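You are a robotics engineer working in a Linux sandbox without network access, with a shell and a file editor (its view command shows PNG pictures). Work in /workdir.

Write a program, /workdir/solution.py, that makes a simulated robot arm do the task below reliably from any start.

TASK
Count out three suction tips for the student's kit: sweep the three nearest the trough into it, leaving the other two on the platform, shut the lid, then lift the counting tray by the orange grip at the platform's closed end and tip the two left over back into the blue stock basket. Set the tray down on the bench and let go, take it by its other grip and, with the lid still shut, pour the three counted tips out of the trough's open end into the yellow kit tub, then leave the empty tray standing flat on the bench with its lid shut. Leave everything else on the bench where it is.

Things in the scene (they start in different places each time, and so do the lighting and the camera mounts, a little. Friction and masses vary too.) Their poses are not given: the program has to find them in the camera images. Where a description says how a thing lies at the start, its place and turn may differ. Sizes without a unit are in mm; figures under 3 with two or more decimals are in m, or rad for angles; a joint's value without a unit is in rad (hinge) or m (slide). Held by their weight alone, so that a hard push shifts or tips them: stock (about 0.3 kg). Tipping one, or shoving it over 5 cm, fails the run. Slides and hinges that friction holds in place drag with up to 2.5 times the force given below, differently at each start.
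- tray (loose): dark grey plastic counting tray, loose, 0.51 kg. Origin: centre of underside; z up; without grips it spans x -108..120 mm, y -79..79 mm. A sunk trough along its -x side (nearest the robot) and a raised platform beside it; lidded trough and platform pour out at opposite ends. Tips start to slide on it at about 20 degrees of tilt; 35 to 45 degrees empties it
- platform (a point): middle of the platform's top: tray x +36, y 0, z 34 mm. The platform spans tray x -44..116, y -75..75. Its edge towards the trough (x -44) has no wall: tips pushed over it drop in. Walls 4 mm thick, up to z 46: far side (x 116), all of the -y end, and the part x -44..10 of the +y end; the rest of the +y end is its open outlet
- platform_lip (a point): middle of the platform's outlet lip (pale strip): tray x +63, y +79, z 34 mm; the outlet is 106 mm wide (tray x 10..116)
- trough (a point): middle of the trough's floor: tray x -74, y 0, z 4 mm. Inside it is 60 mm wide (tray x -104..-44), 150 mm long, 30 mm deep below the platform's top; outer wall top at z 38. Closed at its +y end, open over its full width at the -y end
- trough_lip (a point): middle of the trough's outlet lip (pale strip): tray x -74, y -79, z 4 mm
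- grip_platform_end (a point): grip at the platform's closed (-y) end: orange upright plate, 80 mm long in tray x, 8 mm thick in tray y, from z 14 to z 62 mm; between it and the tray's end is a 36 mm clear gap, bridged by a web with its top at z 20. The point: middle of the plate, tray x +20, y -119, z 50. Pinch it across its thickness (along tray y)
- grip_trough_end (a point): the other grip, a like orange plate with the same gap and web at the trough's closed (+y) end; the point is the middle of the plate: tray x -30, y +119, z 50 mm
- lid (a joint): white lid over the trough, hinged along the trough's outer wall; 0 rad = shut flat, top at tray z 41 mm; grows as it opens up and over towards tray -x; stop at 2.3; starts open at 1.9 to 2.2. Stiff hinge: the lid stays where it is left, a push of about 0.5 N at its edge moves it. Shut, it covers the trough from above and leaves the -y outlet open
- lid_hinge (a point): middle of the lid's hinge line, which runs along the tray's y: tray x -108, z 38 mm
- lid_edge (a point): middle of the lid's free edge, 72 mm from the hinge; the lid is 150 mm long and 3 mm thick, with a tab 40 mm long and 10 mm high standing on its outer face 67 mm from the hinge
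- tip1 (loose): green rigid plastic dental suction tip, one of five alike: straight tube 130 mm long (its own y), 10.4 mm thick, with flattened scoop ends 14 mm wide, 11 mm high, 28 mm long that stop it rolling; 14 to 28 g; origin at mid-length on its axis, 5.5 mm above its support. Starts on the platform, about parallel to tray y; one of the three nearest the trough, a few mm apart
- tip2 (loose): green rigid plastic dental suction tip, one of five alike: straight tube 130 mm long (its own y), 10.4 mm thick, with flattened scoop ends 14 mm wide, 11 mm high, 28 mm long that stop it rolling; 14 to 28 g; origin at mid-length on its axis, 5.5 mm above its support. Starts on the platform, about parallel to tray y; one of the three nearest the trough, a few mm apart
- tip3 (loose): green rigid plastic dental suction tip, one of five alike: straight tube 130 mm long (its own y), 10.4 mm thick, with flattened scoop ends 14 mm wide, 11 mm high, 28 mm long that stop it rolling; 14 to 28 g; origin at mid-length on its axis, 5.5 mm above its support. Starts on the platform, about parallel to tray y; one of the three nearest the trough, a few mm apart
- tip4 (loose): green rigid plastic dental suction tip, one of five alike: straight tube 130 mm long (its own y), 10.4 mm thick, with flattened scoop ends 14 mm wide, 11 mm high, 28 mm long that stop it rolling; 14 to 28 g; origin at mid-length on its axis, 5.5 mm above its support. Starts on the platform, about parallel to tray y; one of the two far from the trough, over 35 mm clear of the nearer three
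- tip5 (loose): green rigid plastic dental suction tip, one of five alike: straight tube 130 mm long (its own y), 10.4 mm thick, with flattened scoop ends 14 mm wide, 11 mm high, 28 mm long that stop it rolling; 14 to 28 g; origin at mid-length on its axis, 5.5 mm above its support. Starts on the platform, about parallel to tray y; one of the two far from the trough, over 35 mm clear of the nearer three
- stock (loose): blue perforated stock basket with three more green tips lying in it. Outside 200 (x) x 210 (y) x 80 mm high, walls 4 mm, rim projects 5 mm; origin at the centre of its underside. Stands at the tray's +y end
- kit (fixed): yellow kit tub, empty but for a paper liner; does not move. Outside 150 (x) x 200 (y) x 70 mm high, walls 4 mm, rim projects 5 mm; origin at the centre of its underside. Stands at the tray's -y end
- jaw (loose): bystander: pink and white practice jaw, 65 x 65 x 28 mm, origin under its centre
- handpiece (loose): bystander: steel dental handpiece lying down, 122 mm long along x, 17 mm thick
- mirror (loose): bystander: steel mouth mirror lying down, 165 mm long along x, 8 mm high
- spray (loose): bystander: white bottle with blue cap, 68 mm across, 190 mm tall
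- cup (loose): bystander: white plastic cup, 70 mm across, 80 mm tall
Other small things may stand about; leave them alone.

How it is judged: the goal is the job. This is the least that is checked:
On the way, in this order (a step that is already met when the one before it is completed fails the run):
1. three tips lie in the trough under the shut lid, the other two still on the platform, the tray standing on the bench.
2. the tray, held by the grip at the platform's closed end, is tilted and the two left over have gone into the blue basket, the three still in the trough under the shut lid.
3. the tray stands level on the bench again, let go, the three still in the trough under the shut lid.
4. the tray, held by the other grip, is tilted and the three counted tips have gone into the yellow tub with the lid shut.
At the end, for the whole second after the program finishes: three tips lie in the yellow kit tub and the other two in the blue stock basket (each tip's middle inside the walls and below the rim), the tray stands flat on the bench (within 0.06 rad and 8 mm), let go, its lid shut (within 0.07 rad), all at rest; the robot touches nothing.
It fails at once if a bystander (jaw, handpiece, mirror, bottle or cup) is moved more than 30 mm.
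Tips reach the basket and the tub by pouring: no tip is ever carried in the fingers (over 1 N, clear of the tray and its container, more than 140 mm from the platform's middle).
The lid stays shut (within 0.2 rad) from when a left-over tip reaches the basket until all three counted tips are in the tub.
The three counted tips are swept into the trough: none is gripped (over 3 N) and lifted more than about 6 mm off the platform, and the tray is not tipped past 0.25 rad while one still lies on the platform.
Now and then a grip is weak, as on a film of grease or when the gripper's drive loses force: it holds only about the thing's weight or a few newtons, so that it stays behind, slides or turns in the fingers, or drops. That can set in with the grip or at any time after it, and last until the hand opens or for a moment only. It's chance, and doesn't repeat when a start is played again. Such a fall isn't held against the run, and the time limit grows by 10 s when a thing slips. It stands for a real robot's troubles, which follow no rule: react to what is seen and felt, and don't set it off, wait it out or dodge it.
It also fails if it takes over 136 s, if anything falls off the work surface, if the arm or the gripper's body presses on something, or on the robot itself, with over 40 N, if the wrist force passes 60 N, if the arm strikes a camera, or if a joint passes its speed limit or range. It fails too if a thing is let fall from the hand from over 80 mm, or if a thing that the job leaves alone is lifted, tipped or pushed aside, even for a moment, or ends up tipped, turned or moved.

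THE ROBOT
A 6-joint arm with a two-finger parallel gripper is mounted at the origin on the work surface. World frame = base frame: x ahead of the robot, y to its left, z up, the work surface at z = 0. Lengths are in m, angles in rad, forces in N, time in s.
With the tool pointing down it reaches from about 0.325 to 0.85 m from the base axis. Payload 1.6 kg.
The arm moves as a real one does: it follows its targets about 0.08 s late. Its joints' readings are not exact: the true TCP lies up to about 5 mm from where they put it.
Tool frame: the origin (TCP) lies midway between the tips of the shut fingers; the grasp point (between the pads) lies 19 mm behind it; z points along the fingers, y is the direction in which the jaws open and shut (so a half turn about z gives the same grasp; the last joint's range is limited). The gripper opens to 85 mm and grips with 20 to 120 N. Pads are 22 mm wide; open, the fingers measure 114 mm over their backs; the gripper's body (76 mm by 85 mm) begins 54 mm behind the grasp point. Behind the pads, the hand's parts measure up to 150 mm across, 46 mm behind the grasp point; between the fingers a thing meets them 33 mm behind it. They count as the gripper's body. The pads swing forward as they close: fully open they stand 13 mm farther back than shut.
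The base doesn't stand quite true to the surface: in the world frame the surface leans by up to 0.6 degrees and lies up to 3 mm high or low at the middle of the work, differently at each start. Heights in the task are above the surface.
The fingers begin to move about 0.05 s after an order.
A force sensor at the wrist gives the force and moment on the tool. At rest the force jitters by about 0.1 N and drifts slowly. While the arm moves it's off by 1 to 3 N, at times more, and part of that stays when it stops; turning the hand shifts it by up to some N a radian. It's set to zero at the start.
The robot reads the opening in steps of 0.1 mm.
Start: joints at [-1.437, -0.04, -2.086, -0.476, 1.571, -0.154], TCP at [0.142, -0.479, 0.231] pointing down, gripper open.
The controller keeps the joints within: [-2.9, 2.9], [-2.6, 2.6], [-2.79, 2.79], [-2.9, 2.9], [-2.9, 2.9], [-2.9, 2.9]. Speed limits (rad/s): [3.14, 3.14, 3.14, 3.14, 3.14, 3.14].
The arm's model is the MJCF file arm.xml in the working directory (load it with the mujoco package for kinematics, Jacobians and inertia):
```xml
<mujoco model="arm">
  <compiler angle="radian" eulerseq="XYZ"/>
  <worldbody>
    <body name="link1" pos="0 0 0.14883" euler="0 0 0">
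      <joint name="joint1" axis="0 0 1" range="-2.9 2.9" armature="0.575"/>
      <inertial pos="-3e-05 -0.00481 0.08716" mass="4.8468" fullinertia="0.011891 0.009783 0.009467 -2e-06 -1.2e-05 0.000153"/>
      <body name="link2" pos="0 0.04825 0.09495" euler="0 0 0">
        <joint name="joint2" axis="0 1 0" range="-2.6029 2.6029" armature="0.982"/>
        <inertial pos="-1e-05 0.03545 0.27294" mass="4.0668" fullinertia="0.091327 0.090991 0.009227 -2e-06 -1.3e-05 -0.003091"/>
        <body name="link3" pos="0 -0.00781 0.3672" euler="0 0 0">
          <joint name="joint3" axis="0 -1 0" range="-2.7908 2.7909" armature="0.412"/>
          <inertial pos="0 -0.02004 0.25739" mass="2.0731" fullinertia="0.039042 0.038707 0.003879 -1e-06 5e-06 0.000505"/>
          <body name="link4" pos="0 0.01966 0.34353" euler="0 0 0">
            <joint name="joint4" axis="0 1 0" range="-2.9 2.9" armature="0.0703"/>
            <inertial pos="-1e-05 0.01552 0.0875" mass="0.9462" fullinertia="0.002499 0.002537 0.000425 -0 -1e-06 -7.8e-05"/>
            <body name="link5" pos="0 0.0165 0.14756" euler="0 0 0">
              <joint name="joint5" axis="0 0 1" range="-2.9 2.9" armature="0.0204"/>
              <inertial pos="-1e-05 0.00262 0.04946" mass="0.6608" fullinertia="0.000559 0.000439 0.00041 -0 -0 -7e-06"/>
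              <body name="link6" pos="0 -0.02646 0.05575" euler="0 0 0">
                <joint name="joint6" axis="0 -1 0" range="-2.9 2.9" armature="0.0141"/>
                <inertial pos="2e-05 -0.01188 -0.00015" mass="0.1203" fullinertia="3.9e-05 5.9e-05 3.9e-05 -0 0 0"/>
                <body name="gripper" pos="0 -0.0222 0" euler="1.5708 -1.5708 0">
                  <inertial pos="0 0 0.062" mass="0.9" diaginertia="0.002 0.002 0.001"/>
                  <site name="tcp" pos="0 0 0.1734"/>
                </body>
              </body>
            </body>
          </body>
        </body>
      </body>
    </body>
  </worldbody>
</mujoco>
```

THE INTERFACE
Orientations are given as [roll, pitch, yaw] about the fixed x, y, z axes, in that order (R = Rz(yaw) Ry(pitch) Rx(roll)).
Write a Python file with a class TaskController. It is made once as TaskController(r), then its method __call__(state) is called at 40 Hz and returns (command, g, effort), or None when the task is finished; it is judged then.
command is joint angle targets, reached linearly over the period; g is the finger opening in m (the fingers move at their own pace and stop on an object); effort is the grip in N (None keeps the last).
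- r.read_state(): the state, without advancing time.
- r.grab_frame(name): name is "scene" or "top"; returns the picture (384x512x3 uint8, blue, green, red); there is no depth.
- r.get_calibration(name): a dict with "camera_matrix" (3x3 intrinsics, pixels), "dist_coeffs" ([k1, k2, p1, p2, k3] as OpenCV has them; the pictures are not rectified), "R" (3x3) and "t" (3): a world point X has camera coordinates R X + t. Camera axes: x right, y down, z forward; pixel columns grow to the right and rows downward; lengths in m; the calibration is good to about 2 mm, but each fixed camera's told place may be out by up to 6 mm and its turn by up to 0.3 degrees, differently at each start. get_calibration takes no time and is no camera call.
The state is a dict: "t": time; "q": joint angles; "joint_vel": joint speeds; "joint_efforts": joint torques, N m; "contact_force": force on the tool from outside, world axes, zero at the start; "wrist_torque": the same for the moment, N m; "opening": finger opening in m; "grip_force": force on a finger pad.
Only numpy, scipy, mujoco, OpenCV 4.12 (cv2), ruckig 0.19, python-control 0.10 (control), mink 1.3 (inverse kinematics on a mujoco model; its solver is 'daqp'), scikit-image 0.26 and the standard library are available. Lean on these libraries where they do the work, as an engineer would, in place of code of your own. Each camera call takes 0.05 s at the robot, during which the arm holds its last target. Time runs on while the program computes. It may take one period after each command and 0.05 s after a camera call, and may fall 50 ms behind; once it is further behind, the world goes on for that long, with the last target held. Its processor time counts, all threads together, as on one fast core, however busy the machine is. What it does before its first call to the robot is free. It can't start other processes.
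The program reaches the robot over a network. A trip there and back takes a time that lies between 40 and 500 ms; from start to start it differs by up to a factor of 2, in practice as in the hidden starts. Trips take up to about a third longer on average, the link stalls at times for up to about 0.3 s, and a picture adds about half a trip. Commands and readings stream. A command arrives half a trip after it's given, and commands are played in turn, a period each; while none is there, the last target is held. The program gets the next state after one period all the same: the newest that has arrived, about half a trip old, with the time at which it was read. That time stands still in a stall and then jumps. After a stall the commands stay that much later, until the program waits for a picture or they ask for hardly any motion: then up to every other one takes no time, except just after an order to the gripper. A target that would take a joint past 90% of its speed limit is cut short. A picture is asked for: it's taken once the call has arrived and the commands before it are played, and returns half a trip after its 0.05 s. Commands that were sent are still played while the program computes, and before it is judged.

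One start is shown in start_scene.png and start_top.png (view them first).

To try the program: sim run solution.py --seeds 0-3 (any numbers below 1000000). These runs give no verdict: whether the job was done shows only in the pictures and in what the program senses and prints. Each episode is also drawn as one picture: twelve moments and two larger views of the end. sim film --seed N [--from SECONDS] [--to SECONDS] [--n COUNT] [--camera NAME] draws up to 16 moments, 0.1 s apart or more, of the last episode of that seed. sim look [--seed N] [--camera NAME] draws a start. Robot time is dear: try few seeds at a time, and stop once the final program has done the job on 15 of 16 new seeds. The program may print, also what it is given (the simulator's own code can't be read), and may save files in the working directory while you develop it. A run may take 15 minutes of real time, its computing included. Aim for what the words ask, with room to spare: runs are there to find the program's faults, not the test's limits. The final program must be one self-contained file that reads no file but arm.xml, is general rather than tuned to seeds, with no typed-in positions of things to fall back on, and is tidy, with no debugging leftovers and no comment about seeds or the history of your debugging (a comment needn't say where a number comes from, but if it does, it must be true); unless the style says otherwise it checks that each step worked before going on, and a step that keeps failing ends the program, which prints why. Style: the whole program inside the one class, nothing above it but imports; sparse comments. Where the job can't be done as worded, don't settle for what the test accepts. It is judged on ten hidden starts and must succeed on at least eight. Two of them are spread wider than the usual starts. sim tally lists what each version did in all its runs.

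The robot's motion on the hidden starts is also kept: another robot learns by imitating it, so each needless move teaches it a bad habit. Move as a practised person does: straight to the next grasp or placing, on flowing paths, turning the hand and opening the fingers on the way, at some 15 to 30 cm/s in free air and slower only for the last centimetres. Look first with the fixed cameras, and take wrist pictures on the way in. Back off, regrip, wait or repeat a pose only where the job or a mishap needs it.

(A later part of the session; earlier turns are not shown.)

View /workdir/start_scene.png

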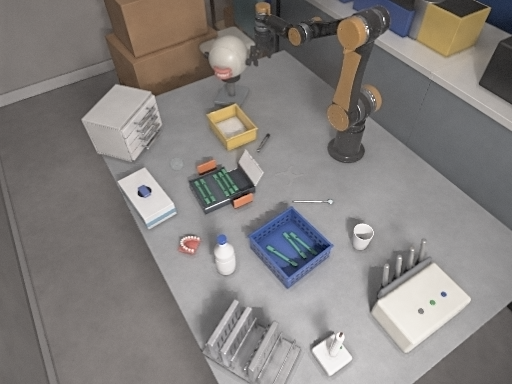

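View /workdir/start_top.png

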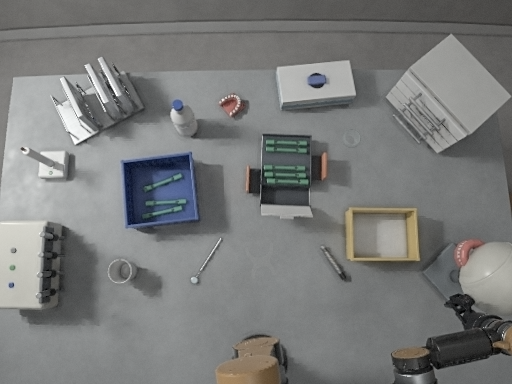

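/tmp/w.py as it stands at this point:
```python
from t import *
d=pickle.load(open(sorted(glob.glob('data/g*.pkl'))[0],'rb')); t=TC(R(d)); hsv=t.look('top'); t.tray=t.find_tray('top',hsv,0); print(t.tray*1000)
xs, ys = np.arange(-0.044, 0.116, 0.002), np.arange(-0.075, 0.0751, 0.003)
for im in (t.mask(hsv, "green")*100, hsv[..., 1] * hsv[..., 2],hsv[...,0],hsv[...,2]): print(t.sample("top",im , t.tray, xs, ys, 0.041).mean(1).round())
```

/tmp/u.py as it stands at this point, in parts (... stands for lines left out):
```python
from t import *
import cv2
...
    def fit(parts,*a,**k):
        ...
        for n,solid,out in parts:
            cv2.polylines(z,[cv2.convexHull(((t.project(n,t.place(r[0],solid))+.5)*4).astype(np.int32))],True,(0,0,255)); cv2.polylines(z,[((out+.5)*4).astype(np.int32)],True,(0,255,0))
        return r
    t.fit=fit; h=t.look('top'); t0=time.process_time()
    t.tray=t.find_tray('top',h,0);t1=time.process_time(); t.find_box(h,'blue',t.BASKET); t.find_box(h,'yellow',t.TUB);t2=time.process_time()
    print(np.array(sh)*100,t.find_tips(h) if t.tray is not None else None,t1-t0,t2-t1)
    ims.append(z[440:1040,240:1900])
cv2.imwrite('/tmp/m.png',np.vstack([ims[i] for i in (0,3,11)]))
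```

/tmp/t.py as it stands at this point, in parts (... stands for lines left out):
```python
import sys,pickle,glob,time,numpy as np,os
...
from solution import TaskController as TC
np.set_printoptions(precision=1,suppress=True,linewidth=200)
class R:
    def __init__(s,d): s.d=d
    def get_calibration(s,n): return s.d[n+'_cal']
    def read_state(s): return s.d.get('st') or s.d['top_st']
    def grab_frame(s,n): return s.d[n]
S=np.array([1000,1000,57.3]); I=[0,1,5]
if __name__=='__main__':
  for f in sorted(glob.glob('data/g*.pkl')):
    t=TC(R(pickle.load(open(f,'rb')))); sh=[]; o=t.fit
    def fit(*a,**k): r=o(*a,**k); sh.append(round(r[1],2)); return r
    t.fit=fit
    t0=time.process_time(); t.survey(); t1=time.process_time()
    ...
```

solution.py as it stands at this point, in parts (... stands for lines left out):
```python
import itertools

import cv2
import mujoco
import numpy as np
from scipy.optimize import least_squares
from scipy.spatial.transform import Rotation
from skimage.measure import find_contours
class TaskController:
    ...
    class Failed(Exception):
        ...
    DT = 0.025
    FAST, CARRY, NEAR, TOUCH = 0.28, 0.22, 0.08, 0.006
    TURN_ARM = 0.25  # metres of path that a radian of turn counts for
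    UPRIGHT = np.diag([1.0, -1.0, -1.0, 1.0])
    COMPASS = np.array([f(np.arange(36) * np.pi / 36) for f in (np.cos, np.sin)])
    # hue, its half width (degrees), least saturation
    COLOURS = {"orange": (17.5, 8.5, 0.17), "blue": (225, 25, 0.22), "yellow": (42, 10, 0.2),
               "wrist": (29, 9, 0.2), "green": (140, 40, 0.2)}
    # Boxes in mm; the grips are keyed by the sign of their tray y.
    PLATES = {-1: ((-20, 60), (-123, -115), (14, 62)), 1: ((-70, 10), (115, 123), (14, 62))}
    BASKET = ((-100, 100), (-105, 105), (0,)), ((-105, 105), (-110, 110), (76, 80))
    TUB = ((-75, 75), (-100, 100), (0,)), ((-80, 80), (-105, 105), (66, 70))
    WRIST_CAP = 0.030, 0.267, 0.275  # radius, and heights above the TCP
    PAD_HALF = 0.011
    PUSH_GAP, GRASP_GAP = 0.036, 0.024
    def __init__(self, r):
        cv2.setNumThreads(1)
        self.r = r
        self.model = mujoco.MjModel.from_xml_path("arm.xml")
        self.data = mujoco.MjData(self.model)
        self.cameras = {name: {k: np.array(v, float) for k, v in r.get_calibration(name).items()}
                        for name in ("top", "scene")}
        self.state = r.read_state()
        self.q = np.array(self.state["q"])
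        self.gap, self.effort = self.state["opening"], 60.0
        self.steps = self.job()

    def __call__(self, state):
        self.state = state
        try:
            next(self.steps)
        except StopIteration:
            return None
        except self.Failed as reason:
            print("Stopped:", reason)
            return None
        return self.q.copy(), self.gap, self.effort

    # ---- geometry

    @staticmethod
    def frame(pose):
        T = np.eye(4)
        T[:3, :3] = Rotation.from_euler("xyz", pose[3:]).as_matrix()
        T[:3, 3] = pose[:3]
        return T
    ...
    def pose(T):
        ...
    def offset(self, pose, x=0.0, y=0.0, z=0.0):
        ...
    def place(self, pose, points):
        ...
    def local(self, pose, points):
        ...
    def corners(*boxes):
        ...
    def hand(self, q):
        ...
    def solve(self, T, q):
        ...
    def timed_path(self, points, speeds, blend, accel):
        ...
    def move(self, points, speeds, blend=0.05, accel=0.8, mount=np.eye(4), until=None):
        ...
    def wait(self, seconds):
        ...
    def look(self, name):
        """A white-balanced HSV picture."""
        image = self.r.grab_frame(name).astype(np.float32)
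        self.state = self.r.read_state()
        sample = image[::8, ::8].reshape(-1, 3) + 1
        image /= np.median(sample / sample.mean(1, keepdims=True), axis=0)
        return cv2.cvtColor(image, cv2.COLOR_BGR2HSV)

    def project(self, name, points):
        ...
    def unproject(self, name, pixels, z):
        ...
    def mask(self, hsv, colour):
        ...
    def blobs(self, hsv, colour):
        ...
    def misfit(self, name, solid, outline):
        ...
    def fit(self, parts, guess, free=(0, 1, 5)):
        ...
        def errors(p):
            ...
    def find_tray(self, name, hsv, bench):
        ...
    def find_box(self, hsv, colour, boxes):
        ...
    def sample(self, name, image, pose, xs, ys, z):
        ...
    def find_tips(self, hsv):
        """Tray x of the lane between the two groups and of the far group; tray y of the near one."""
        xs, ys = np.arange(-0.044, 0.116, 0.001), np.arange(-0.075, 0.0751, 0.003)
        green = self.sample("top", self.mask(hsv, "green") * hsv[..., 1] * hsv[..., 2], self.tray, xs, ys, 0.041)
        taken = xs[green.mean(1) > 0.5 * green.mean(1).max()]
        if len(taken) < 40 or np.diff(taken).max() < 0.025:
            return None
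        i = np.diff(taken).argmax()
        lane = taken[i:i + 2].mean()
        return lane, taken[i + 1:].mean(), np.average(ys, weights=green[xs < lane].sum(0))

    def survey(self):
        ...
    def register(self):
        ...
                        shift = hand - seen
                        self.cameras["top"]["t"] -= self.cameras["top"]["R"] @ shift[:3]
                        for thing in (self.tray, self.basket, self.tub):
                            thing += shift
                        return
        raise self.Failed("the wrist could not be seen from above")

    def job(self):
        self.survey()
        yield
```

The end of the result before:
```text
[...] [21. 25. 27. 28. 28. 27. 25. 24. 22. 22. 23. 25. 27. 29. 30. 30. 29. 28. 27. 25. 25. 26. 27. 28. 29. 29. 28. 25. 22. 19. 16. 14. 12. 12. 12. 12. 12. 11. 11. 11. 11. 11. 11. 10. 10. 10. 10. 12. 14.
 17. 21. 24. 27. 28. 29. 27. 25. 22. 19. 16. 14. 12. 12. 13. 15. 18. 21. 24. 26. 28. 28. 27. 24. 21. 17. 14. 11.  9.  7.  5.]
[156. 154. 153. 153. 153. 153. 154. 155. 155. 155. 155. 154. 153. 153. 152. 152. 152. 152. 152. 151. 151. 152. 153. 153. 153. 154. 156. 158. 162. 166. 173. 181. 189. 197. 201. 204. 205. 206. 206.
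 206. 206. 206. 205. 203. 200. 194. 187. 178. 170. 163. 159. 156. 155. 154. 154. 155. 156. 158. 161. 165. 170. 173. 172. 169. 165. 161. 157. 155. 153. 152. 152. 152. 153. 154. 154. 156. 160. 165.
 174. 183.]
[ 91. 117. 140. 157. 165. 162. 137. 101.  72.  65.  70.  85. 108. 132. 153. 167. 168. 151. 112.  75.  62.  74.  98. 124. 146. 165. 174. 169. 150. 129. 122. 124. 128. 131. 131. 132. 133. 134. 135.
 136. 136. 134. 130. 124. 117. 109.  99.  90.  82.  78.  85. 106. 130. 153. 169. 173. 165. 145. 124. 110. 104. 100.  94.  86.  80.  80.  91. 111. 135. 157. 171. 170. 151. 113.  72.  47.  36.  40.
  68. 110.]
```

```bash
cd /workdir; sed -i 's/"green": (140, 40, 0.2)/"green": (135, 38, 0.1)/' solution.py
sed -i 's/^        lane = taken\[i:i + 2\].mean()/&\n        print(np.diff(taken).max().round(3),end=" ")/' solution.py; python /tmp/t.py; sed -i '/print(np.diff/d' solution.py
```

```text
0.039 [607.2  38.9  19.3] [597.6 388.7  -9.8] [ 576.3 -301.7    3.8] [34.5 79.6  0. ] [ 5.8 -6.2  0.3] [ 82.  94. 100. 100.] 0.16
0.041 [624.7  75.7 -21.3] [444.5 482.3   5.2] [ 559.4 -255.9  -10.5] [38.5 78.5 -1.1] [-19.3  -6.5   0.2] [ 81.  88.  96.  67.  67.  72.  53. 100.] 0.15
0.044 [ 592.2 -118.7  -18.6] [621.2 293.6 -11.2] [ 490.9 -376.6    4.9] [38.  81.   2.6] [-10.1  11.1   0.3] [ 93. 100. 100.  99.] 0.13
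0.043 [558.9  75.7 -18.5] [435.5 439.9  -4.8] [ 459.  -385.7   12.2] [37.5 82.  -0.9] [-3.9 -3.3  0.2] [84. 82. 99. 57. 56. 99.] 0.12
0.04 [564.6  64.6   3.3] [501.  385.  -13.4] [ 560.8 -374.3    4.5] [37.  78.  -2.2] [-0.   3.1  0.4] [94. 81. 90. 96.] 0.24
0.04 [589.  -26.9 -10.1] [549.8 448.8   9.9] [ 384.4 -325.1   -0.3] [36.  80.   4.1] [-0.3 -4.1  1. ] [ 92.  99. 100. 100.] 0.14
0.042 [609.5  16.7  -5.6] [549.2 295.  -10. ] [ 442.  -397.    -2.3] [36.  81.  -0.5] [ 4.2 -4.1  0.9] [87. 82. 94. 88.] 0.12
0.043 [627.4 -32.3 -12.1] [453.8 474.4   4.1] [ 453.6 -412.2  -13.9] [37.5 80.  -0.5] [-8.7  0.5 -0.1] [ 43.  84.  84. 100.  99.] 0.19
0.045 [ 579.8 -132.5   11.6] [609.  368.1  11.8] [ 447.1 -460.9   -0.6] [36.5 80.   2.9] [-9.8  5.6  0.4] [ 92. 100.  94.  97.] 0.43
0.041 [562.9 -42.4  12.3] [467.1 330.8   3.4] [ 443.9 -467.4  -10.4] [36.5 83.2 -1.3] [ 1.2 -2.1  0.2] [ 92.  97. 100.  98.] 0.42
0.039 [611.1 -80.7 -16. ] [523.5 344.1  -4.6] [ 478.3 -373.4    9.8] [36.5 78.   0.6] [-0.6  4.   0.6] [ 92.  86.  89. 100.] 0.13
0.042 [602.  -72.4 -20.6] [497.7 434.1  10.6] [ 439.9 -447.8  -11.8] [37.  83.7  1.4] [ 2.6 -2.2  0. ] [ 89.  99.  96.  32.  61.  45.  35. 100.] 0.14
0.044 [560.6  50.  -14.4] [570.9 383.   -2.7] [ 472.1 -301.8    7.9] [37.  83.3 -1.3] [-1.2 -5.6  0.5] [ 85.  99. 100. 100.] 0.12
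0.044 [584.8 163.  -10.4] [519.2 438.4  13.4] [ 449.8 -363.6    6.5] [37.  79.5  1. ] [-10.5  -7.3  -0. ] [ 83.  96. 100.  55.  98.] 0.26
0.041 [613.9 -23.6  15.6] [444.4 375.5  -9.5] [ 472.4 -459.4   14. ] [37.5 81.1  2.3] [0.6 1.2 0.2] [87. 83. 96. 98.] 0.49
0.042 [569.1 -12.7 -19.9] [514.7 423.3  -7. ] [ 478.9 -444.8  -12. ] [36.  78.5  0.9] [-4.5  2.5  0. ] [ 82.  88. 100.  39.  49. 100.] 0.41
[-6.5  2.5  0.   0.   0.   0. ]
[ 4.6 -5.1  0.   0.   0.   0. ]
[-4.3  1.5  0.   0.   0.   0. ]
[-1.1  3.8  0.   0.   0.   0. ]
[5.7 3.4 0.  0.  0.  0. ]
[2.6 1.9 0.  0.  0.  0. ]
[3.2 1.6 0.  0.  0.  0. ]
[3.6 1.7 0.  0.  0.  0. ]
[-6.4 -2.6  0.   0.   0.   0. ]
[-0.6  4.6  0.   0.   0.   0. ]
[6.6 0.5 0.  0.  0.  0. ]
[0.6 3.9 0.  0.  0.  0. ]
```

```bash
cd /workdir; python - <<'E'
s=open('solution.py').read()
s=s[:s.index("    def job(self):")]+'''    # ---- feel

    def force(self):
        return np.median([s["contact_force"] for s in self.recent], axis=0)

    def press(self, points, speeds, push=3.0, **options):
        """Move down until the hand is pushed back; its height then, or None."""
        rest = self.force()[2]

        def touched():
            slow = np.abs(self.state["joint_vel"]).max() < 0.08
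            return self.force()[2] - rest > (push if slow else 3 * push)

        if not (yield from self.move(points, speeds, until=touched, **options)):
            for _ in range(28):
                if touched():
                    break
                yield
            else:
                return None
        return self.hand(self.recent[1]["q"])[2, 3]

    # ---- the job

    def on_tray(self, x, y, z):
        return self.offset(self.tray, x, y, z)

    def sweep(self):
        self.gap = self.PUSH_GAP
        above = self.on_tray(self.lane, self.tips_y, 0.062)
        start = self.pose(self.hand(self.q))
        over_lid = self.on_tray(self.lane, self.tips_y, 0.17)
        over_lid[:2] += 0.05 * (start - above)[:2] / np.linalg.norm((start - above)[:2])
        yield from self.move([over_lid, above], self.FAST, blend=0.06)
        yield from self.wait(0.1)
        self.register()
        height = yield from self.press([self.on_tray(self.lane, self.tips_y, z) for z in (0.040, 0.022)],
                                       [0.05, self.TOUCH], blend=0.003)
        if height is None:
            raise self.Failed("the platform was not felt")
        print("touch", height)
        self.tray[2] = height - 0.034
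        yield from self.move([self.on_tray(self.lane, self.tips_y, 0.0368),
                              self.on_tray(-0.050 + self.PAD_HALF, self.tips_y, 0.0368)], [0.05, 0.09], blend=0.003)
        self.look("scene")

    def shut_lid(self):
        path = [self.on_tray(x, 0, z) for x, z in ((-0.05, 0.128), (-0.185, 0.128), (-0.185, 0.068), (-0.15, 0.088))]
        for angle in np.radians([90, 65, 40, 15]):
            path.append(self.on_tray(-0.108 + 0.053 * np.cos(angle) - 0.003 * np.sin(angle) - self.PAD_HALF, 0,
                                     0.038 + 0.053 * np.sin(angle) + 0.003 * np.cos(angle)))
        path += [self.on_tray(-0.066, 0, z) for z in (0.045, 0.0405)]
        yield from self.move(path, [0.2, 0.2, 0.2, 0.14, 0.14, 0.14, 0.12, 0.08, 0.05, 0.015], blend=0.03)
        yield from self.wait(0.1)
        self.look("scene")
        print("lid", self.state["contact_force"])

    def empty(self, side):
        grip = np.array([0.02 if side < 0 else -0.015, side * 0.119, 0.034])
        here = self.pose(self.hand(self.q))
        up = here.copy()
        up[2] = self.tray[2] + 0.095
        self.gap, self.effort = self.GRASP_GAP, 120.0
        yield from self.move([up, self.on_tray(*grip[:2], 0.095), self.on_tray(*grip[:2], 0.06), self.on_tray(*grip)],
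                             [0.2, 0.25, 0.15, self.NEAR], blend=0.03)
        self.gap = 0.0
        for _ in range(60):
            yield
            if self.state["grip_force"] > 60:
                break
        print("grip", self.state["opening"], self.state["grip_force"], self.state["contact_force"], self.state["wrist_torque"])
        lip = np.array([self.spare_x, 0.079, 0.034] if side < 0 else [-0.074, -0.079, 0.004])
        box, height = (self.basket, 0.14) if side < 0 else (self.tub, 0.11)
        mount = self.frame(np.r_[grip - lip, 0, 0, 0])
        home = self.on_tray(*lip)
        raised = home + [0, 0, 0.105, 0, 0, 0]
        spout = self.offset(box, 0, side * 0.045, self.tray[2] + height)
        ready, tipped = (spout + [0, 0, 0, side * np.radians(a), 0, 0] for a in (8, 44))
        yield from self.move([raised, ready, tipped], [0.18, self.CARRY, 0.14], blend=0.05, accel=0.6, mount=mount)
        yield from self.wait(0.3)
        self.look("scene")
        self.look("top")
        yield from self.move([ready, raised, home + [0, 0, 0.012, 0, 0, 0], home], [0.25, self.CARRY, 0.15, 0.02],
                             blend=0.05, accel=0.6, mount=mount)
        self.gap = self.GRASP_GAP
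        yield from self.wait(0.3)
        self.look("top")

    def job(self):
        self.survey()
        yield from self.sweep()
        yield from self.shut_lid()
        yield from self.empty(-1)
        yield from self.empty(1)
        yield from self.move([self.pose(self.hand(self.q)) + [0, 0, 0.08, 0, 0, 0]], 0.2)
'''
s=s.replace("import itertools\n","import collections\nimport itertools\n")
s=s.replace("        self.steps = self.job()\n","        self.recent = collections.deque([self.state] * 3, maxlen=3)\n        self.steps = self.job()\n")
s=s.replace('''        self.state = state
        try:''','''        self.note(state)
        try:''')
s=s.replace("        self.state = self.r.read_state()\n        sample","        self.note(self.r.read_state())\n        sample")
s=s.replace('''    # ---- geometry
''','''    def note(self, state):
        if state["t"] > self.state["t"] + 0.2:
            self.recent.extend([state] * 3)
        elif state["t"] > self.state["t"]:
            self.recent.append(state)
        self.state = state

    # ---- geometry
''')
open('solution.py','w').write(s)
E
cat > hook.txt <<'E'


_Base = TaskController
class TaskController(_Base):
    def __init__(self, r):
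        import time
        self.L=[]; self.pics=[]; self.id=time.time_ns()
        o=self
        class W:
            def __getattr__(s,k): return getattr(r,k)
            def grab_frame(s,n):
                im=r.grab_frame(n); o.pics.append(dict(n=n,im=im,st=r.read_state(),cams={a:{k:v.copy() for k,v in c.items()} for a,c in o.cameras.items()},tray=np.copy(getattr(o,'tray',0)),tub=np.copy(getattr(o,'tub',0)),basket=np.copy(getattr(o,'basket',0)),q=o.q.copy())); return im
        np.set_printoptions(precision=4,suppress=True,linewidth=200)
        super().__init__(W())
        print('log',self.id)
    def __call__(self, st):
        out=super().__call__(st)
        g=self.steps; names=[]
        while g is not None and getattr(g,'gi_frame',None): names.append(g.gi_code.co_name); g=g.gi_yieldfrom
        self.L.append((st,self.q.copy(),self.gap,'/'.join(names[1:])))
        if out is None:
            import pickle
            pickle.dump(dict(L=self.L,pics=self.pics),open(f'data/r{self.id}.pkl','wb'))
        return out
E
cat > go.sh <<'E'
cd /workdir; cat solution.py hook.txt > dev.py; sim run dev.py --seeds $1 > /tmp/out.txt; python - <<'P'
import re,os
s=None
for l in open('/tmp/out.txt'):
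    m=re.match(r'seed (\d+):',l)
    if m: s=m[1]
    m=re.match(r'\s+log (\d+)',l)
    if m:
        if os.path.exists(f'data/r{m[1]}.pkl'): os.replace(f'data/r{m[1]}.pkl',f'data/s{s}.pkl')
    elif 'printed:' not in l: print(l,end='')
P
E
cat > /tmp/plot.py <<'E'
from t import *
import cv2
def plot(seed,t0=0,t1=999):
    d=pickle.load(open(f'data/s{seed}.pkl','rb')); t=TC.__new__(TC); import mujoco
    t.model=mujoco.MjModel.from_xml_path('arm.xml'); t.data=mujoco.MjData(t.model)
    L=[l for l in d['L'] if t0<=l[0]['t']<=t1]; T=np.array([l[0]['t'] for l in L])
    P=np.array([t.pose(t.hand(l[0]['q'])) for l in L]); C=np.array([t.pose(t.hand(l[1])) for l in L])
    ser=[('z mm meas/cmd',np.c_[P[:,2],C[:,2]]*1000),('F',np.array([l[0]['contact_force'] for l in L])),('M',np.array([l[0]['wrist_torque'] for l in L])),('open/ grip/4',np.array([[l[0]['opening']*1000,l[0]['grip_force']/4] for l in L])),('roll',np.c_[P[:,3]]*57.3)]
    W,H=1700,220; im=np.full((H*len(ser),W,3),255,np.uint8); X=60+(T-T[0])/(T[-1]-T[0])*(W-70)
    for i,(n,v) in enumerate(ser):
        lo,hi=v.min(),v.max()+1e-6
        for g in np.linspace(lo,hi,6):
            y=int(i*H+H-15-(g-lo)/(hi-lo)*(H-30)); cv2.line(im,(60,y),(W,y),(225,)*3); cv2.putText(im,'%.2f'%g,(0,y),0,.4,(0,0,0))
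        for k in range(v.shape[1]): cv2.polylines(im,[np.c_[X,i*H+H-15-(v[:,k]-lo)/(hi-lo)*(H-30)].astype(np.int32)],False,[(0,0,220),(0,160,0),(220,0,0)][k])
        cv2.putText(im,n,(70,i*H+14),0,.5,(0,0,0))
    for s in range(int(T[0])+1,int(T[-1])+1):
        x=int(np.interp(s,T,X)); cv2.line(im,(x,0),(x,9999),(235,)*3); cv2.putText(im,str(s),(x,H*len(ser)-2),0,.4,(0,0,0))
    cv2.imwrite('/tmp/plot.png',im)
if __name__=='__main__': plot(sys.argv[1],*map(float,sys.argv[2:]))
E
cat > /tmp/pics.py <<'E'
from t import *
import cv2
d=pickle.load(open(f'data/s{sys.argv[1]}.pkl','rb')); ims=[]
for p in d['pics'][int(sys.argv[2]) if len(sys.argv)>2 else 0:]:
    c=p['im'][70:270,100:440] if p['n']=='top' else p['im'][70:320,110:360]
    c=cv2.resize(c,(640,376) if p['n']=='top' else (500,500),interpolation=cv2.INTER_CUBIC); c=cv2.copyMakeBorder(c,0,500-c.shape[0],0,640-c.shape[1],0); cv2.putText(c,'%.1f'%p['st']['t'],(5,20),0,.7,(0,255,255),2); ims.append(c)
while len(ims)%3: ims.append(ims[0]*0)
cv2.imwrite('/tmp/m.png',np.vstack([np.hstack(ims[i:i+3]) for i in range(0,len(ims),3)]))
E
time bash go.sh 0; python /tmp/plot.py 0; python /tmp/pics.py 0 1
```

View /tmp/plot.png

View /tmp/m.png

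```text
seed 0: stopped at 15.36 s: joint 6 passed its speed limit (15.36 s, 0.1 s of it while the program computed)
  peaks (forces smoothed over 0.04 s; joint_speed as a share of its limit): {'wrist_N': 19.24, 'joint_speed': 1.12}
    touch 0.03275712416747101
    lid [-4.4671  0.4177  7.2359]
    grip 0.006566000000000001 82.59521126747131 [-3.1981 -1.3613  3.068 ] [-0.2303  0.5625  0.3996]
seed 0 drawn, picture: /workdir/pics/film_29_0.png
1 run

real	0m30.522s
user	0m0.082s
sys	0m0.016s
Traceback (most recent call last):
  File "/tmp/plot.py", line 19, in <module>
    if __name__=='__main__': plot(sys.argv[1],*map(float,sys.argv[2:]))
                             ~~~~^^^^^^^^^^^^^^^^^^^^^^^^^^^^^^^^^^^^^^
  File "/tmp/plot.py", line 4, in plot
    d=pickle.load(open(f'data/s{seed}.pkl','rb')); t=TC.__new__(TC); import mujoco
                  ~~~~^^^^^^^^^^^^^^^^^^^^^^^^^^
FileNotFoundError: [Errno 2] No such file or directory: 'data/s0.pkl'
Traceback (most recent call last):
  File "/tmp/pics.py", line 3, in <module>
    d=pickle.load(open(f'data/s{sys.argv[1]}.pkl','rb')); ims=[]
                  ~~~~^^^^^^^^^^^^^^^^^^^^^^^^^^^^^^^^^
FileNotFoundError: [Errno 2] No such file or directory: 'data/s0.pkl'
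```

```text
The path /tmp/plot.png does not exist. Please provide a valid path.
```

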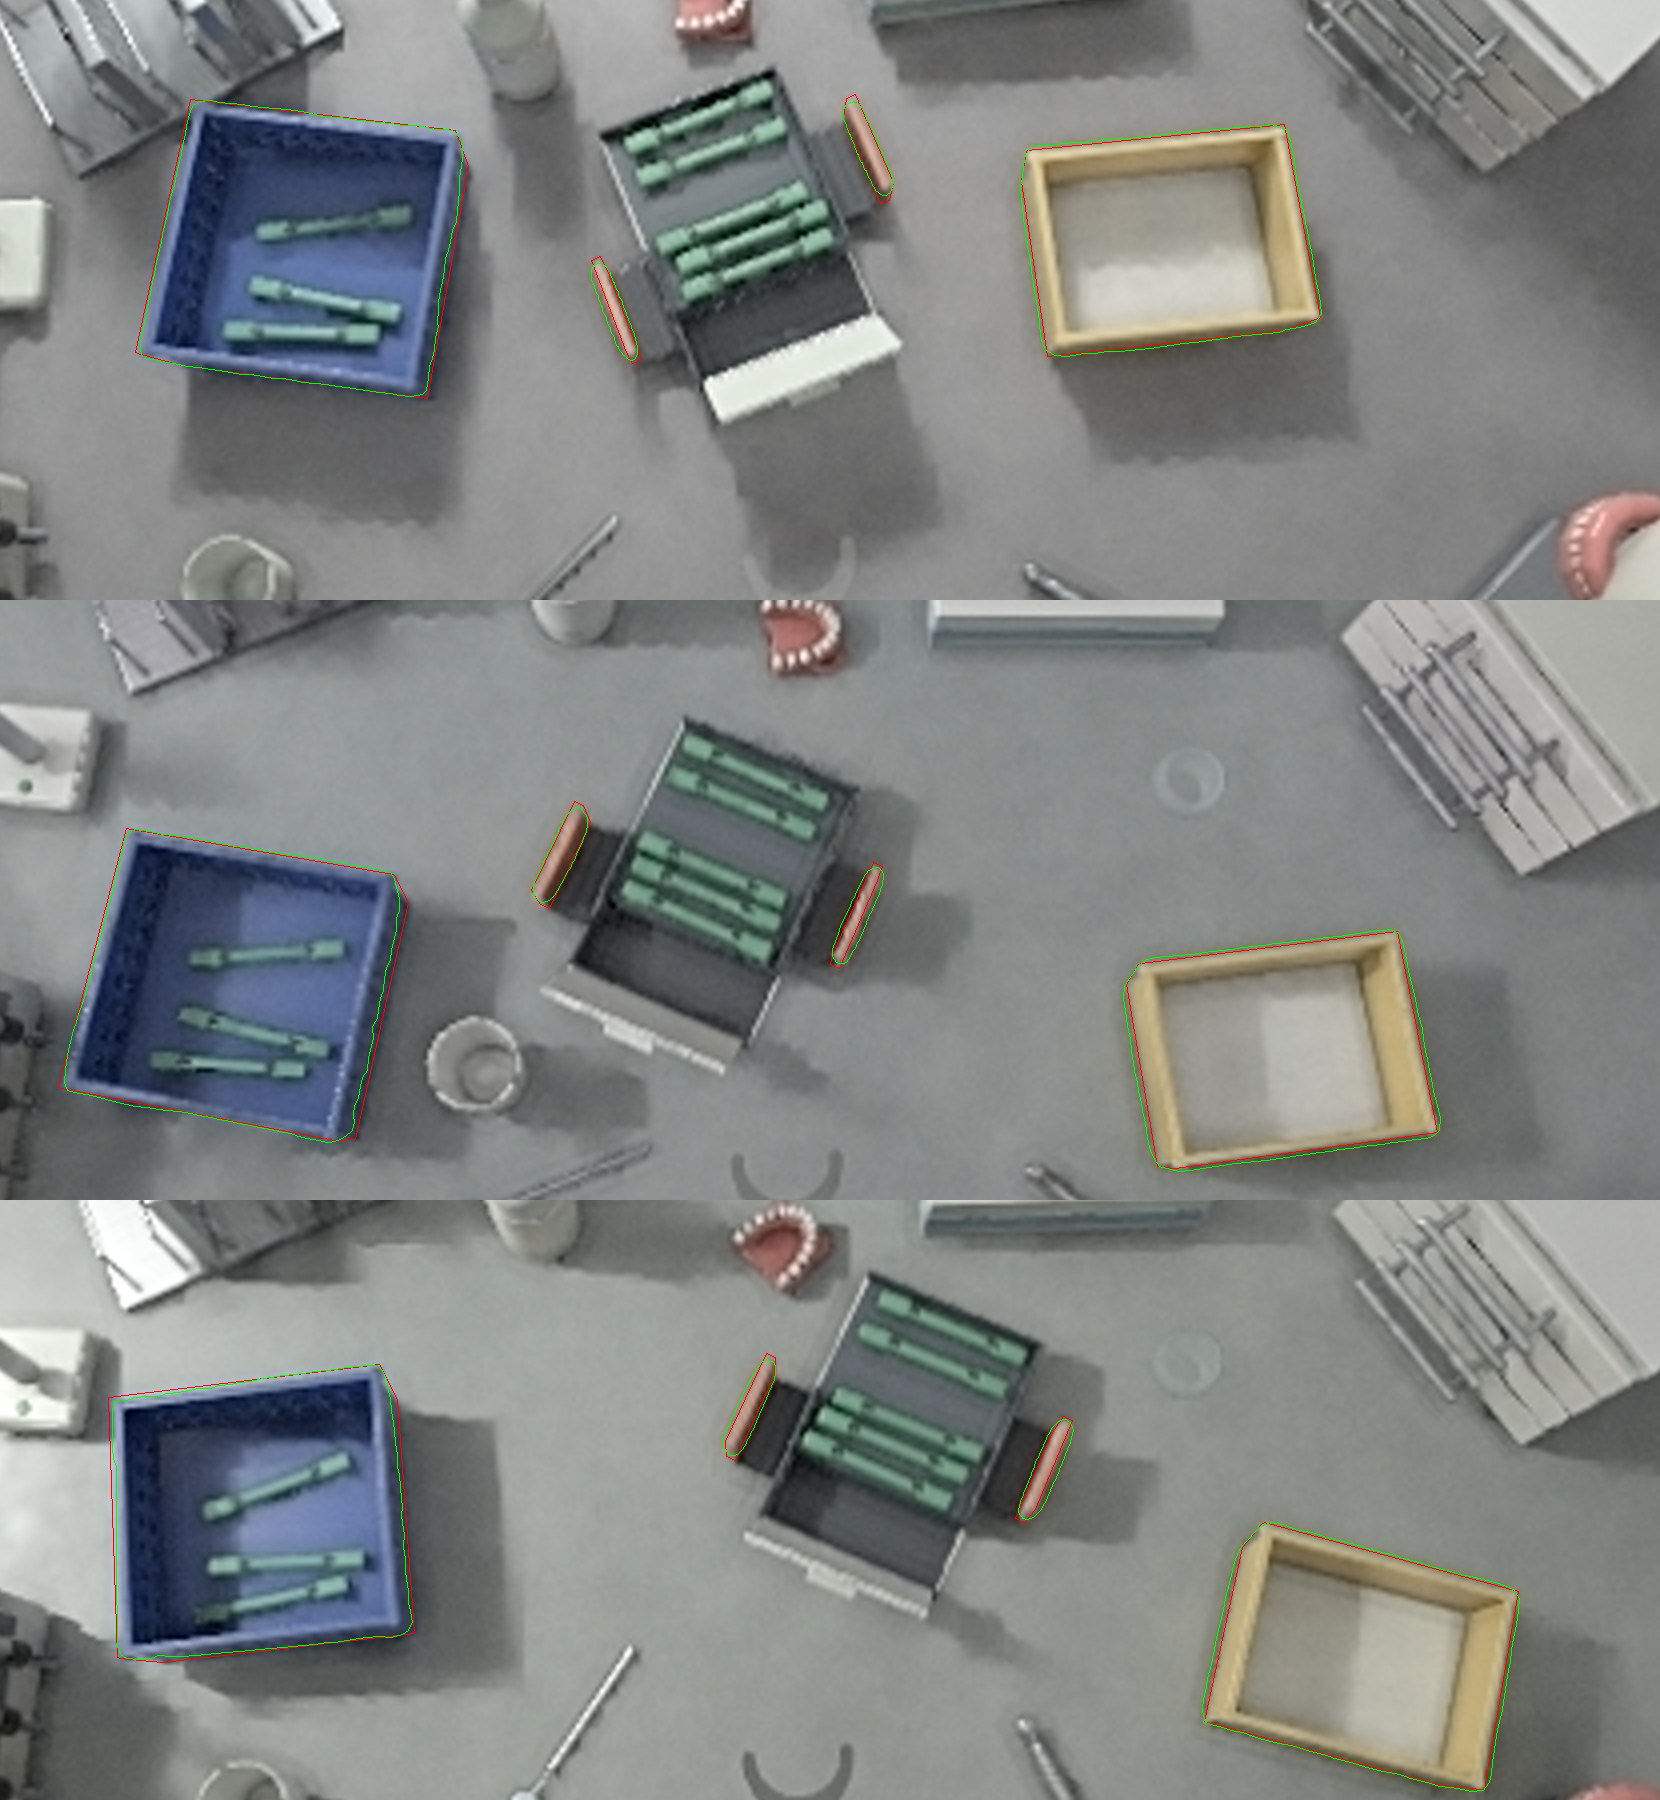

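```bash
cd /workdir; python - <<'E'
s=open('hook.txt').read()
s=s.replace("self.id=time.time_ns()","self.id=time.time_ns(); import pickle; self.f=open(f'data/r{self.id}.pkl','wb',buffering=0); self.dump=lambda k,v:self.f.write(pickle.dumps((k,v)))")
s=s.replace("o.pics.append(dict(","o.dump('pics',dict(").replace("self.L.append((st","self.dump('L',(st")
s=s[:s.index("        if out is None")]+"        return out\n"
open('hook.txt','w').write(s)
s=open('/tmp/t.py').read()
s=s.replace("S=np.array","""def load(seed):
    d=dict(L=[],pics=[]); f=open(f'data/s{seed}.pkl','rb')
    while True:
        try: k,v=pickle.load(f)
        except Exception: return d
        d[k].append(v)
S=np.array""",1)
open('/tmp/t.py','w').write(s)
E
sed -i "s/pickle.load(open(f'data\/s{seed}.pkl','rb'))/load(seed)/" /tmp/plot.py; sed -i "s/pickle.load(open(f'data\/s{sys.argv\[1\]}.pkl','rb'))/load(sys.argv[1])/" /tmp/pics.py
sim film --seed 0 --from 13.8 --to 15.36 --n 8
```

View /workdir/pics/film_29_0.png

```text
picture: /workdir/pics/part_0_0.png
```

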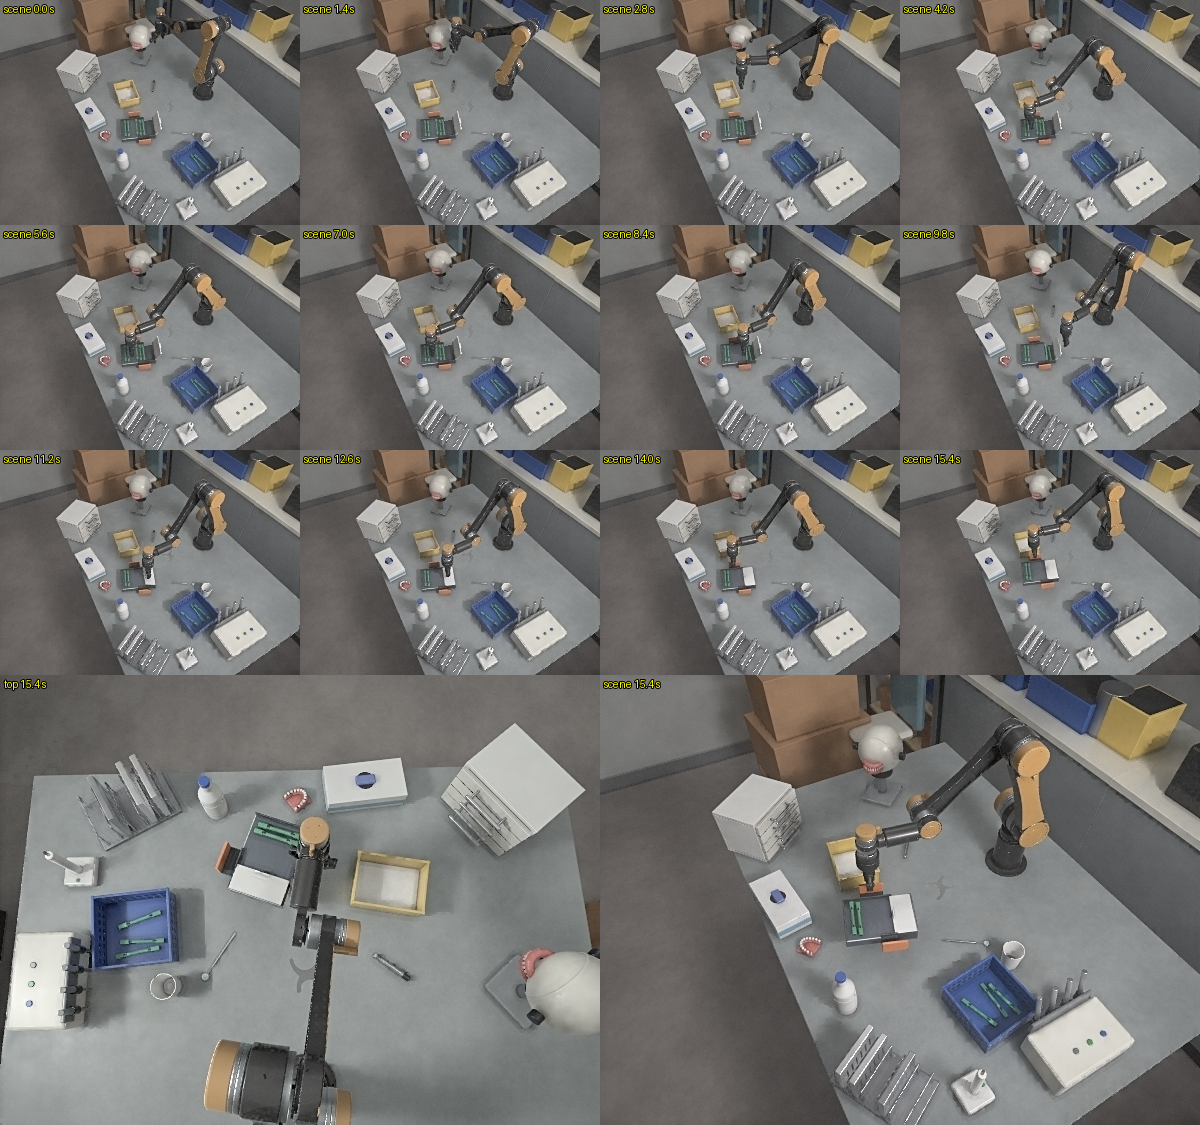

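```bash
cd /workdir; bash go.sh 0; python /tmp/plot.py 0 4 99; cat > /tmp/w.py <<'E'
from t import *
np.set_printoptions(precision=3)
d=load(sys.argv[1])
for s,q,g,n in d['L'][-45:]: print(round(s['t'],3),n,q[3:],s['q'][3:],s['joint_vel'][3:],s['joint_efforts'][3:],s['wrist_torque'],round(s['opening']*1e3,1),round(s['grip_force']))
E
python /tmp/w.py 0
```

View /tmp/plot.png

```text
seed 0: stopped at 16.00 s: joint 6 passed its speed limit (16.0 s, 0.34 s of it while the program computed)
  peaks (forces smoothed over 0.04 s; joint_speed as a share of its limit): {'wrist_N': 16.96, 'joint_speed': 1.13}
    touch 0.032733046472612076
    lid [-4.9365  0.2503  8.0092]
    grip 0.006566000000000001 82.7208137512207 [-3.2361 -1.8571  3.2014] [-0.224   0.5468  0.3837]
seed 0 drawn, picture: /workdir/pics/film_30_0.png
1 run
14.758 empty/move [-0.919  1.571  0.175] [-1.017  1.569  0.171] [ 0.     0.001 -0.001] [-2.864  0.594  0.232] [-0.178  0.565  0.317] 6.0 117
14.783 empty/move [-0.906  1.571  0.175] [-1.017  1.569  0.171] [0.044 0.006 0.001] [-2.718  0.582  0.236] [-0.172  0.105  0.246] 6.0 117
14.8 empty/move [-0.894  1.571  0.175] [-1.016  1.569  0.172] [0.087 0.013 0.002] [-2.988  0.515  0.312] [-0.183 -0.015  0.172] 6.0 117
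14.825 empty/move [-0.881  1.571  0.175] [-1.013  1.57   0.172] [0.13  0.012 0.015] [-3.685  0.439  0.415] [-0.128 -0.118  0.056] 6.0 117
14.85 empty/move [-0.869  1.571  0.175] [-1.009  1.57   0.172] [0.152 0.    0.042] [-3.965  0.438  0.32 ] [-0.172 -0.19  -0.005] 5.9 117
14.875 empty/move [-0.856  1.571  0.175] [-1.005  1.57   0.174] [ 0.183 -0.007  0.061] [-4.123  0.484  0.331] [-0.434 -0.185  0.   ] 5.9 117
14.9 empty/move [-0.843  1.571  0.174] [-1.     1.57   0.175] [ 0.226 -0.006  0.013] [-4.445  0.515  0.317] [-0.757  0.064 -0.015] 5.9 117
14.925 empty/move [-0.831  1.57   0.174] [-0.994  1.57   0.175] [ 0.26  -0.001 -0.002] [-4.738  0.57   0.272] [-0.905  0.115 -0.03 ] 5.9 117
14.95 empty/move [-0.819  1.57   0.174] [-0.987  1.57   0.175] [ 0.283 -0.001 -0.012] [-4.693  0.609  0.243] [-0.724  0.167  0.011] 5.9 117
14.975 empty/move [-0.807  1.57   0.174] [-0.98   1.57   0.174] [ 0.318 -0.    -0.026] [-4.495  0.629  0.236] [-0.779  0.119  0.026] 5.9 117
15.0 empty/move [-0.796  1.569  0.174] [-0.971  1.57   0.174] [ 0.359 -0.001  0.003] [-4.376  0.634  0.244] [-0.751  0.107  0.007] 5.9 117
15.025 empty/move [-0.786  1.569  0.174] [-0.962  1.57   0.174] [ 0.404 -0.003 -0.001] [-4.511  0.635  0.236] [-0.782  0.156  0.014] 5.9 117
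15.05 empty/move [-0.777  1.568  0.174] [-0.951  1.57   0.174] [ 0.432  0.001 -0.017] [-4.559  0.633  0.236] [-0.765  0.156  0.009] 5.9 117
15.092 empty/move [-0.769  1.567  0.173] [-0.933  1.57   0.173] [ 0.462 -0.    -0.041] [-4.438  0.63   0.247] [-0.713  0.158  0.024] 5.9 117
15.117 empty/move [-0.762  1.567  0.173] [-0.921  1.57   0.172] [0.476 0.    0.002] [-4.375  0.632  0.24 ] [-0.764  0.181  0.046] 5.9 117
15.142 empty/move [-0.756  1.566  0.173] [-0.909  1.57   0.172] [0.483 0.001 0.002] [-4.278  0.631  0.246] [-0.729  0.112  0.002] 5.9 118
15.167 empty/move [-0.75   1.565  0.173] [-0.897  1.57   0.172] [ 0.492  0.    -0.   ] [-4.231  0.631  0.242] [-0.74   0.108  0.009] 5.9 118
15.183 empty/move [-0.745  1.564  0.172] [-0.889  1.57   0.173] [ 0.495 -0.001  0.   ] [-4.217  0.623  0.243] [-0.72   0.095 -0.   ] 5.9 118
15.208 empty/move [-0.741  1.563  0.172] [-0.876  1.57   0.173] [0.501 0.    0.002] [-4.219  0.606  0.233] [-0.746  0.098  0.005] 5.9 118
15.242 empty/move [-0.738  1.561  0.172] [-0.859  1.57   0.173] [ 0.503 -0.     0.006] [-4.229  0.56   0.219] [-0.736  0.089 -0.006] 5.9 118
15.267 empty/move [-0.736  1.56   0.172] [-0.847  1.57   0.173] [ 0.497 -0.     0.011] [-4.219  0.502  0.2  ] [-0.744  0.101 -0.006] 5.9 118
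15.283 empty/move [-0.734  1.558  0.172] [-0.839  1.57   0.173] [0.489 0.    0.012] [-4.193  0.434  0.177] [-0.759  0.089 -0.011] 5.9 118
15.308 empty/move [-0.733  1.557  0.171] [-0.826  1.57   0.173] [0.471 0.    0.017] [-4.155  0.327  0.134] [-0.736  0.085 -0.01 ] 5.9 118
15.333 empty/move [-0.733  1.555  0.171] [-0.815  1.57   0.174] [ 0.449 -0.013  0.028] [-4.099  0.32   0.093] [-0.707  0.09  -0.002] 5.9 118
15.358 empty/move [-0.734  1.553  0.171] [-0.804  1.569  0.175] [ 0.42  -0.018  0.043] [-4.041  0.317  0.035] [-0.704  0.081 -0.009] 5.9 118
15.383 empty/move [-0.734  1.552  0.171] [-0.794  1.568  0.175] [ 0.385 -0.049  0.002] [-3.956  0.531 -0.028] [-0.908  0.048 -0.044] 5.9 118
15.392 empty/move [-0.735  1.55   0.172] [-0.791  1.568  0.175] [ 0.377 -0.034 -0.   ] [-3.928  0.541 -0.057] [-0.901  0.029 -0.081] 5.9 118
15.417 empty/move [-0.735  1.548  0.172] [-0.782  1.568  0.175] [ 0.36  -0.011 -0.003] [-4.109  0.392 -0.129] [-0.752  0.141  0.011] 5.9 118
15.467 empty/move [-0.736  1.547  0.172] [-0.766  1.566  0.174] [ 0.271 -0.031  0.   ] [-4.102  0.363 -0.3  ] [-0.768  0.095  0.018] 5.9 118
15.492 empty/move [-0.736  1.545  0.172] [-0.759  1.565  0.175] [ 0.238 -0.033  0.06 ] [-3.88   0.34  -0.395] [-0.734  0.048 -0.011] 5.9 118
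15.492 empty/move [-0.737  1.543  0.173] [-0.759  1.565  0.175] [ 0.238 -0.033  0.06 ] [-3.88   0.34  -0.395] [-0.734  0.048 -0.011] 5.9 118
15.508 empty/move [-0.737  1.541  0.173] [-0.756  1.565  0.175] [ 0.219 -0.037 -0.   ] [-3.81   0.333 -0.424] [-0.731 -0.05  -0.084] 5.9 118
15.533 empty/move [-0.737  1.54   0.174] [-0.75   1.564  0.175] [ 0.197 -0.044 -0.019] [-3.827  0.338 -0.414] [-0.744 -0.011 -0.068] 5.9 118
15.583 empty/move [-0.737  1.538  0.175] [-0.742  1.561  0.174] [ 0.135 -0.052 -0.006] [-4.009  0.356 -0.381] [-0.744  0.014 -0.046] 5.9 118
15.617 empty/move [-0.737  1.536  0.175] [-0.738  1.56   0.174] [ 0.092 -0.056 -0.017] [-4.044  0.369 -0.372] [-0.767  0.038 -0.039] 5.9 118
15.642 empty/move [-0.737  1.534  0.176] [-0.736  1.558  0.174] [ 0.06  -0.058 -0.013] [-4.083  0.367 -0.351] [-0.752  0.04  -0.017] 5.9 118
15.658 empty/move [-0.737  1.533  0.177] [-0.735  1.557  0.173] [ 0.043 -0.059 -0.011] [-4.101  0.347 -0.357] [-0.739  0.041 -0.017] 5.9 118
15.667 empty/move [-0.737  1.531  0.178] [-0.735  1.557  0.173] [ 0.034 -0.06  -0.013] [-4.103  0.345 -0.355] [-0.735  0.045 -0.012] 5.9 118
15.692 empty/move [-0.737  1.529  0.179] [-0.734  1.555  0.173] [ 0.014 -0.063 -0.009] [-4.135  0.325 -0.36 ] [-0.717  0.04  -0.013] 5.9 118
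15.742 empty/move [-0.737  1.528  0.18 ] [-0.734  1.552  0.173] [ 0.001 -0.067  0.001] [-4.482  0.3   -0.364] [-0.695  0.052 -0.012] 5.9 118
15.758 empty/move [-0.737  1.526  0.181] [-0.734  1.551  0.173] [ 0.002 -0.068  0.001] [-4.711  0.29  -0.367] [-0.693  0.061 -0.004] 5.9 118
15.783 empty/move [-0.736  1.524  0.182] [-0.734  1.549  0.173] [-0.001 -0.068 -0.001] [-5.088  0.302 -0.342] [-0.707  0.042 -0.001] 5.9 118
15.808 empty/move [-0.736  1.522  0.184] [-0.734  1.547  0.173] [-0.001 -0.069  0.   ] [-5.486  0.302 -0.271] [-0.712  0.049  0.006] 5.9 118
15.825 empty/move [-0.735  1.521  0.185] [-0.734  1.546  0.173] [ 0.001 -0.068 -0.001] [-5.75   0.307 -0.206] [-0.698  0.066  0.017] 5.9 118
15.85 empty/move [-0.734  1.519  0.186] [-0.734  1.545  0.173] [ 0.001 -0.068 -0.001] [-6.136  0.306 -0.079] [-0.702  0.049  0.013] 5.9 118
```

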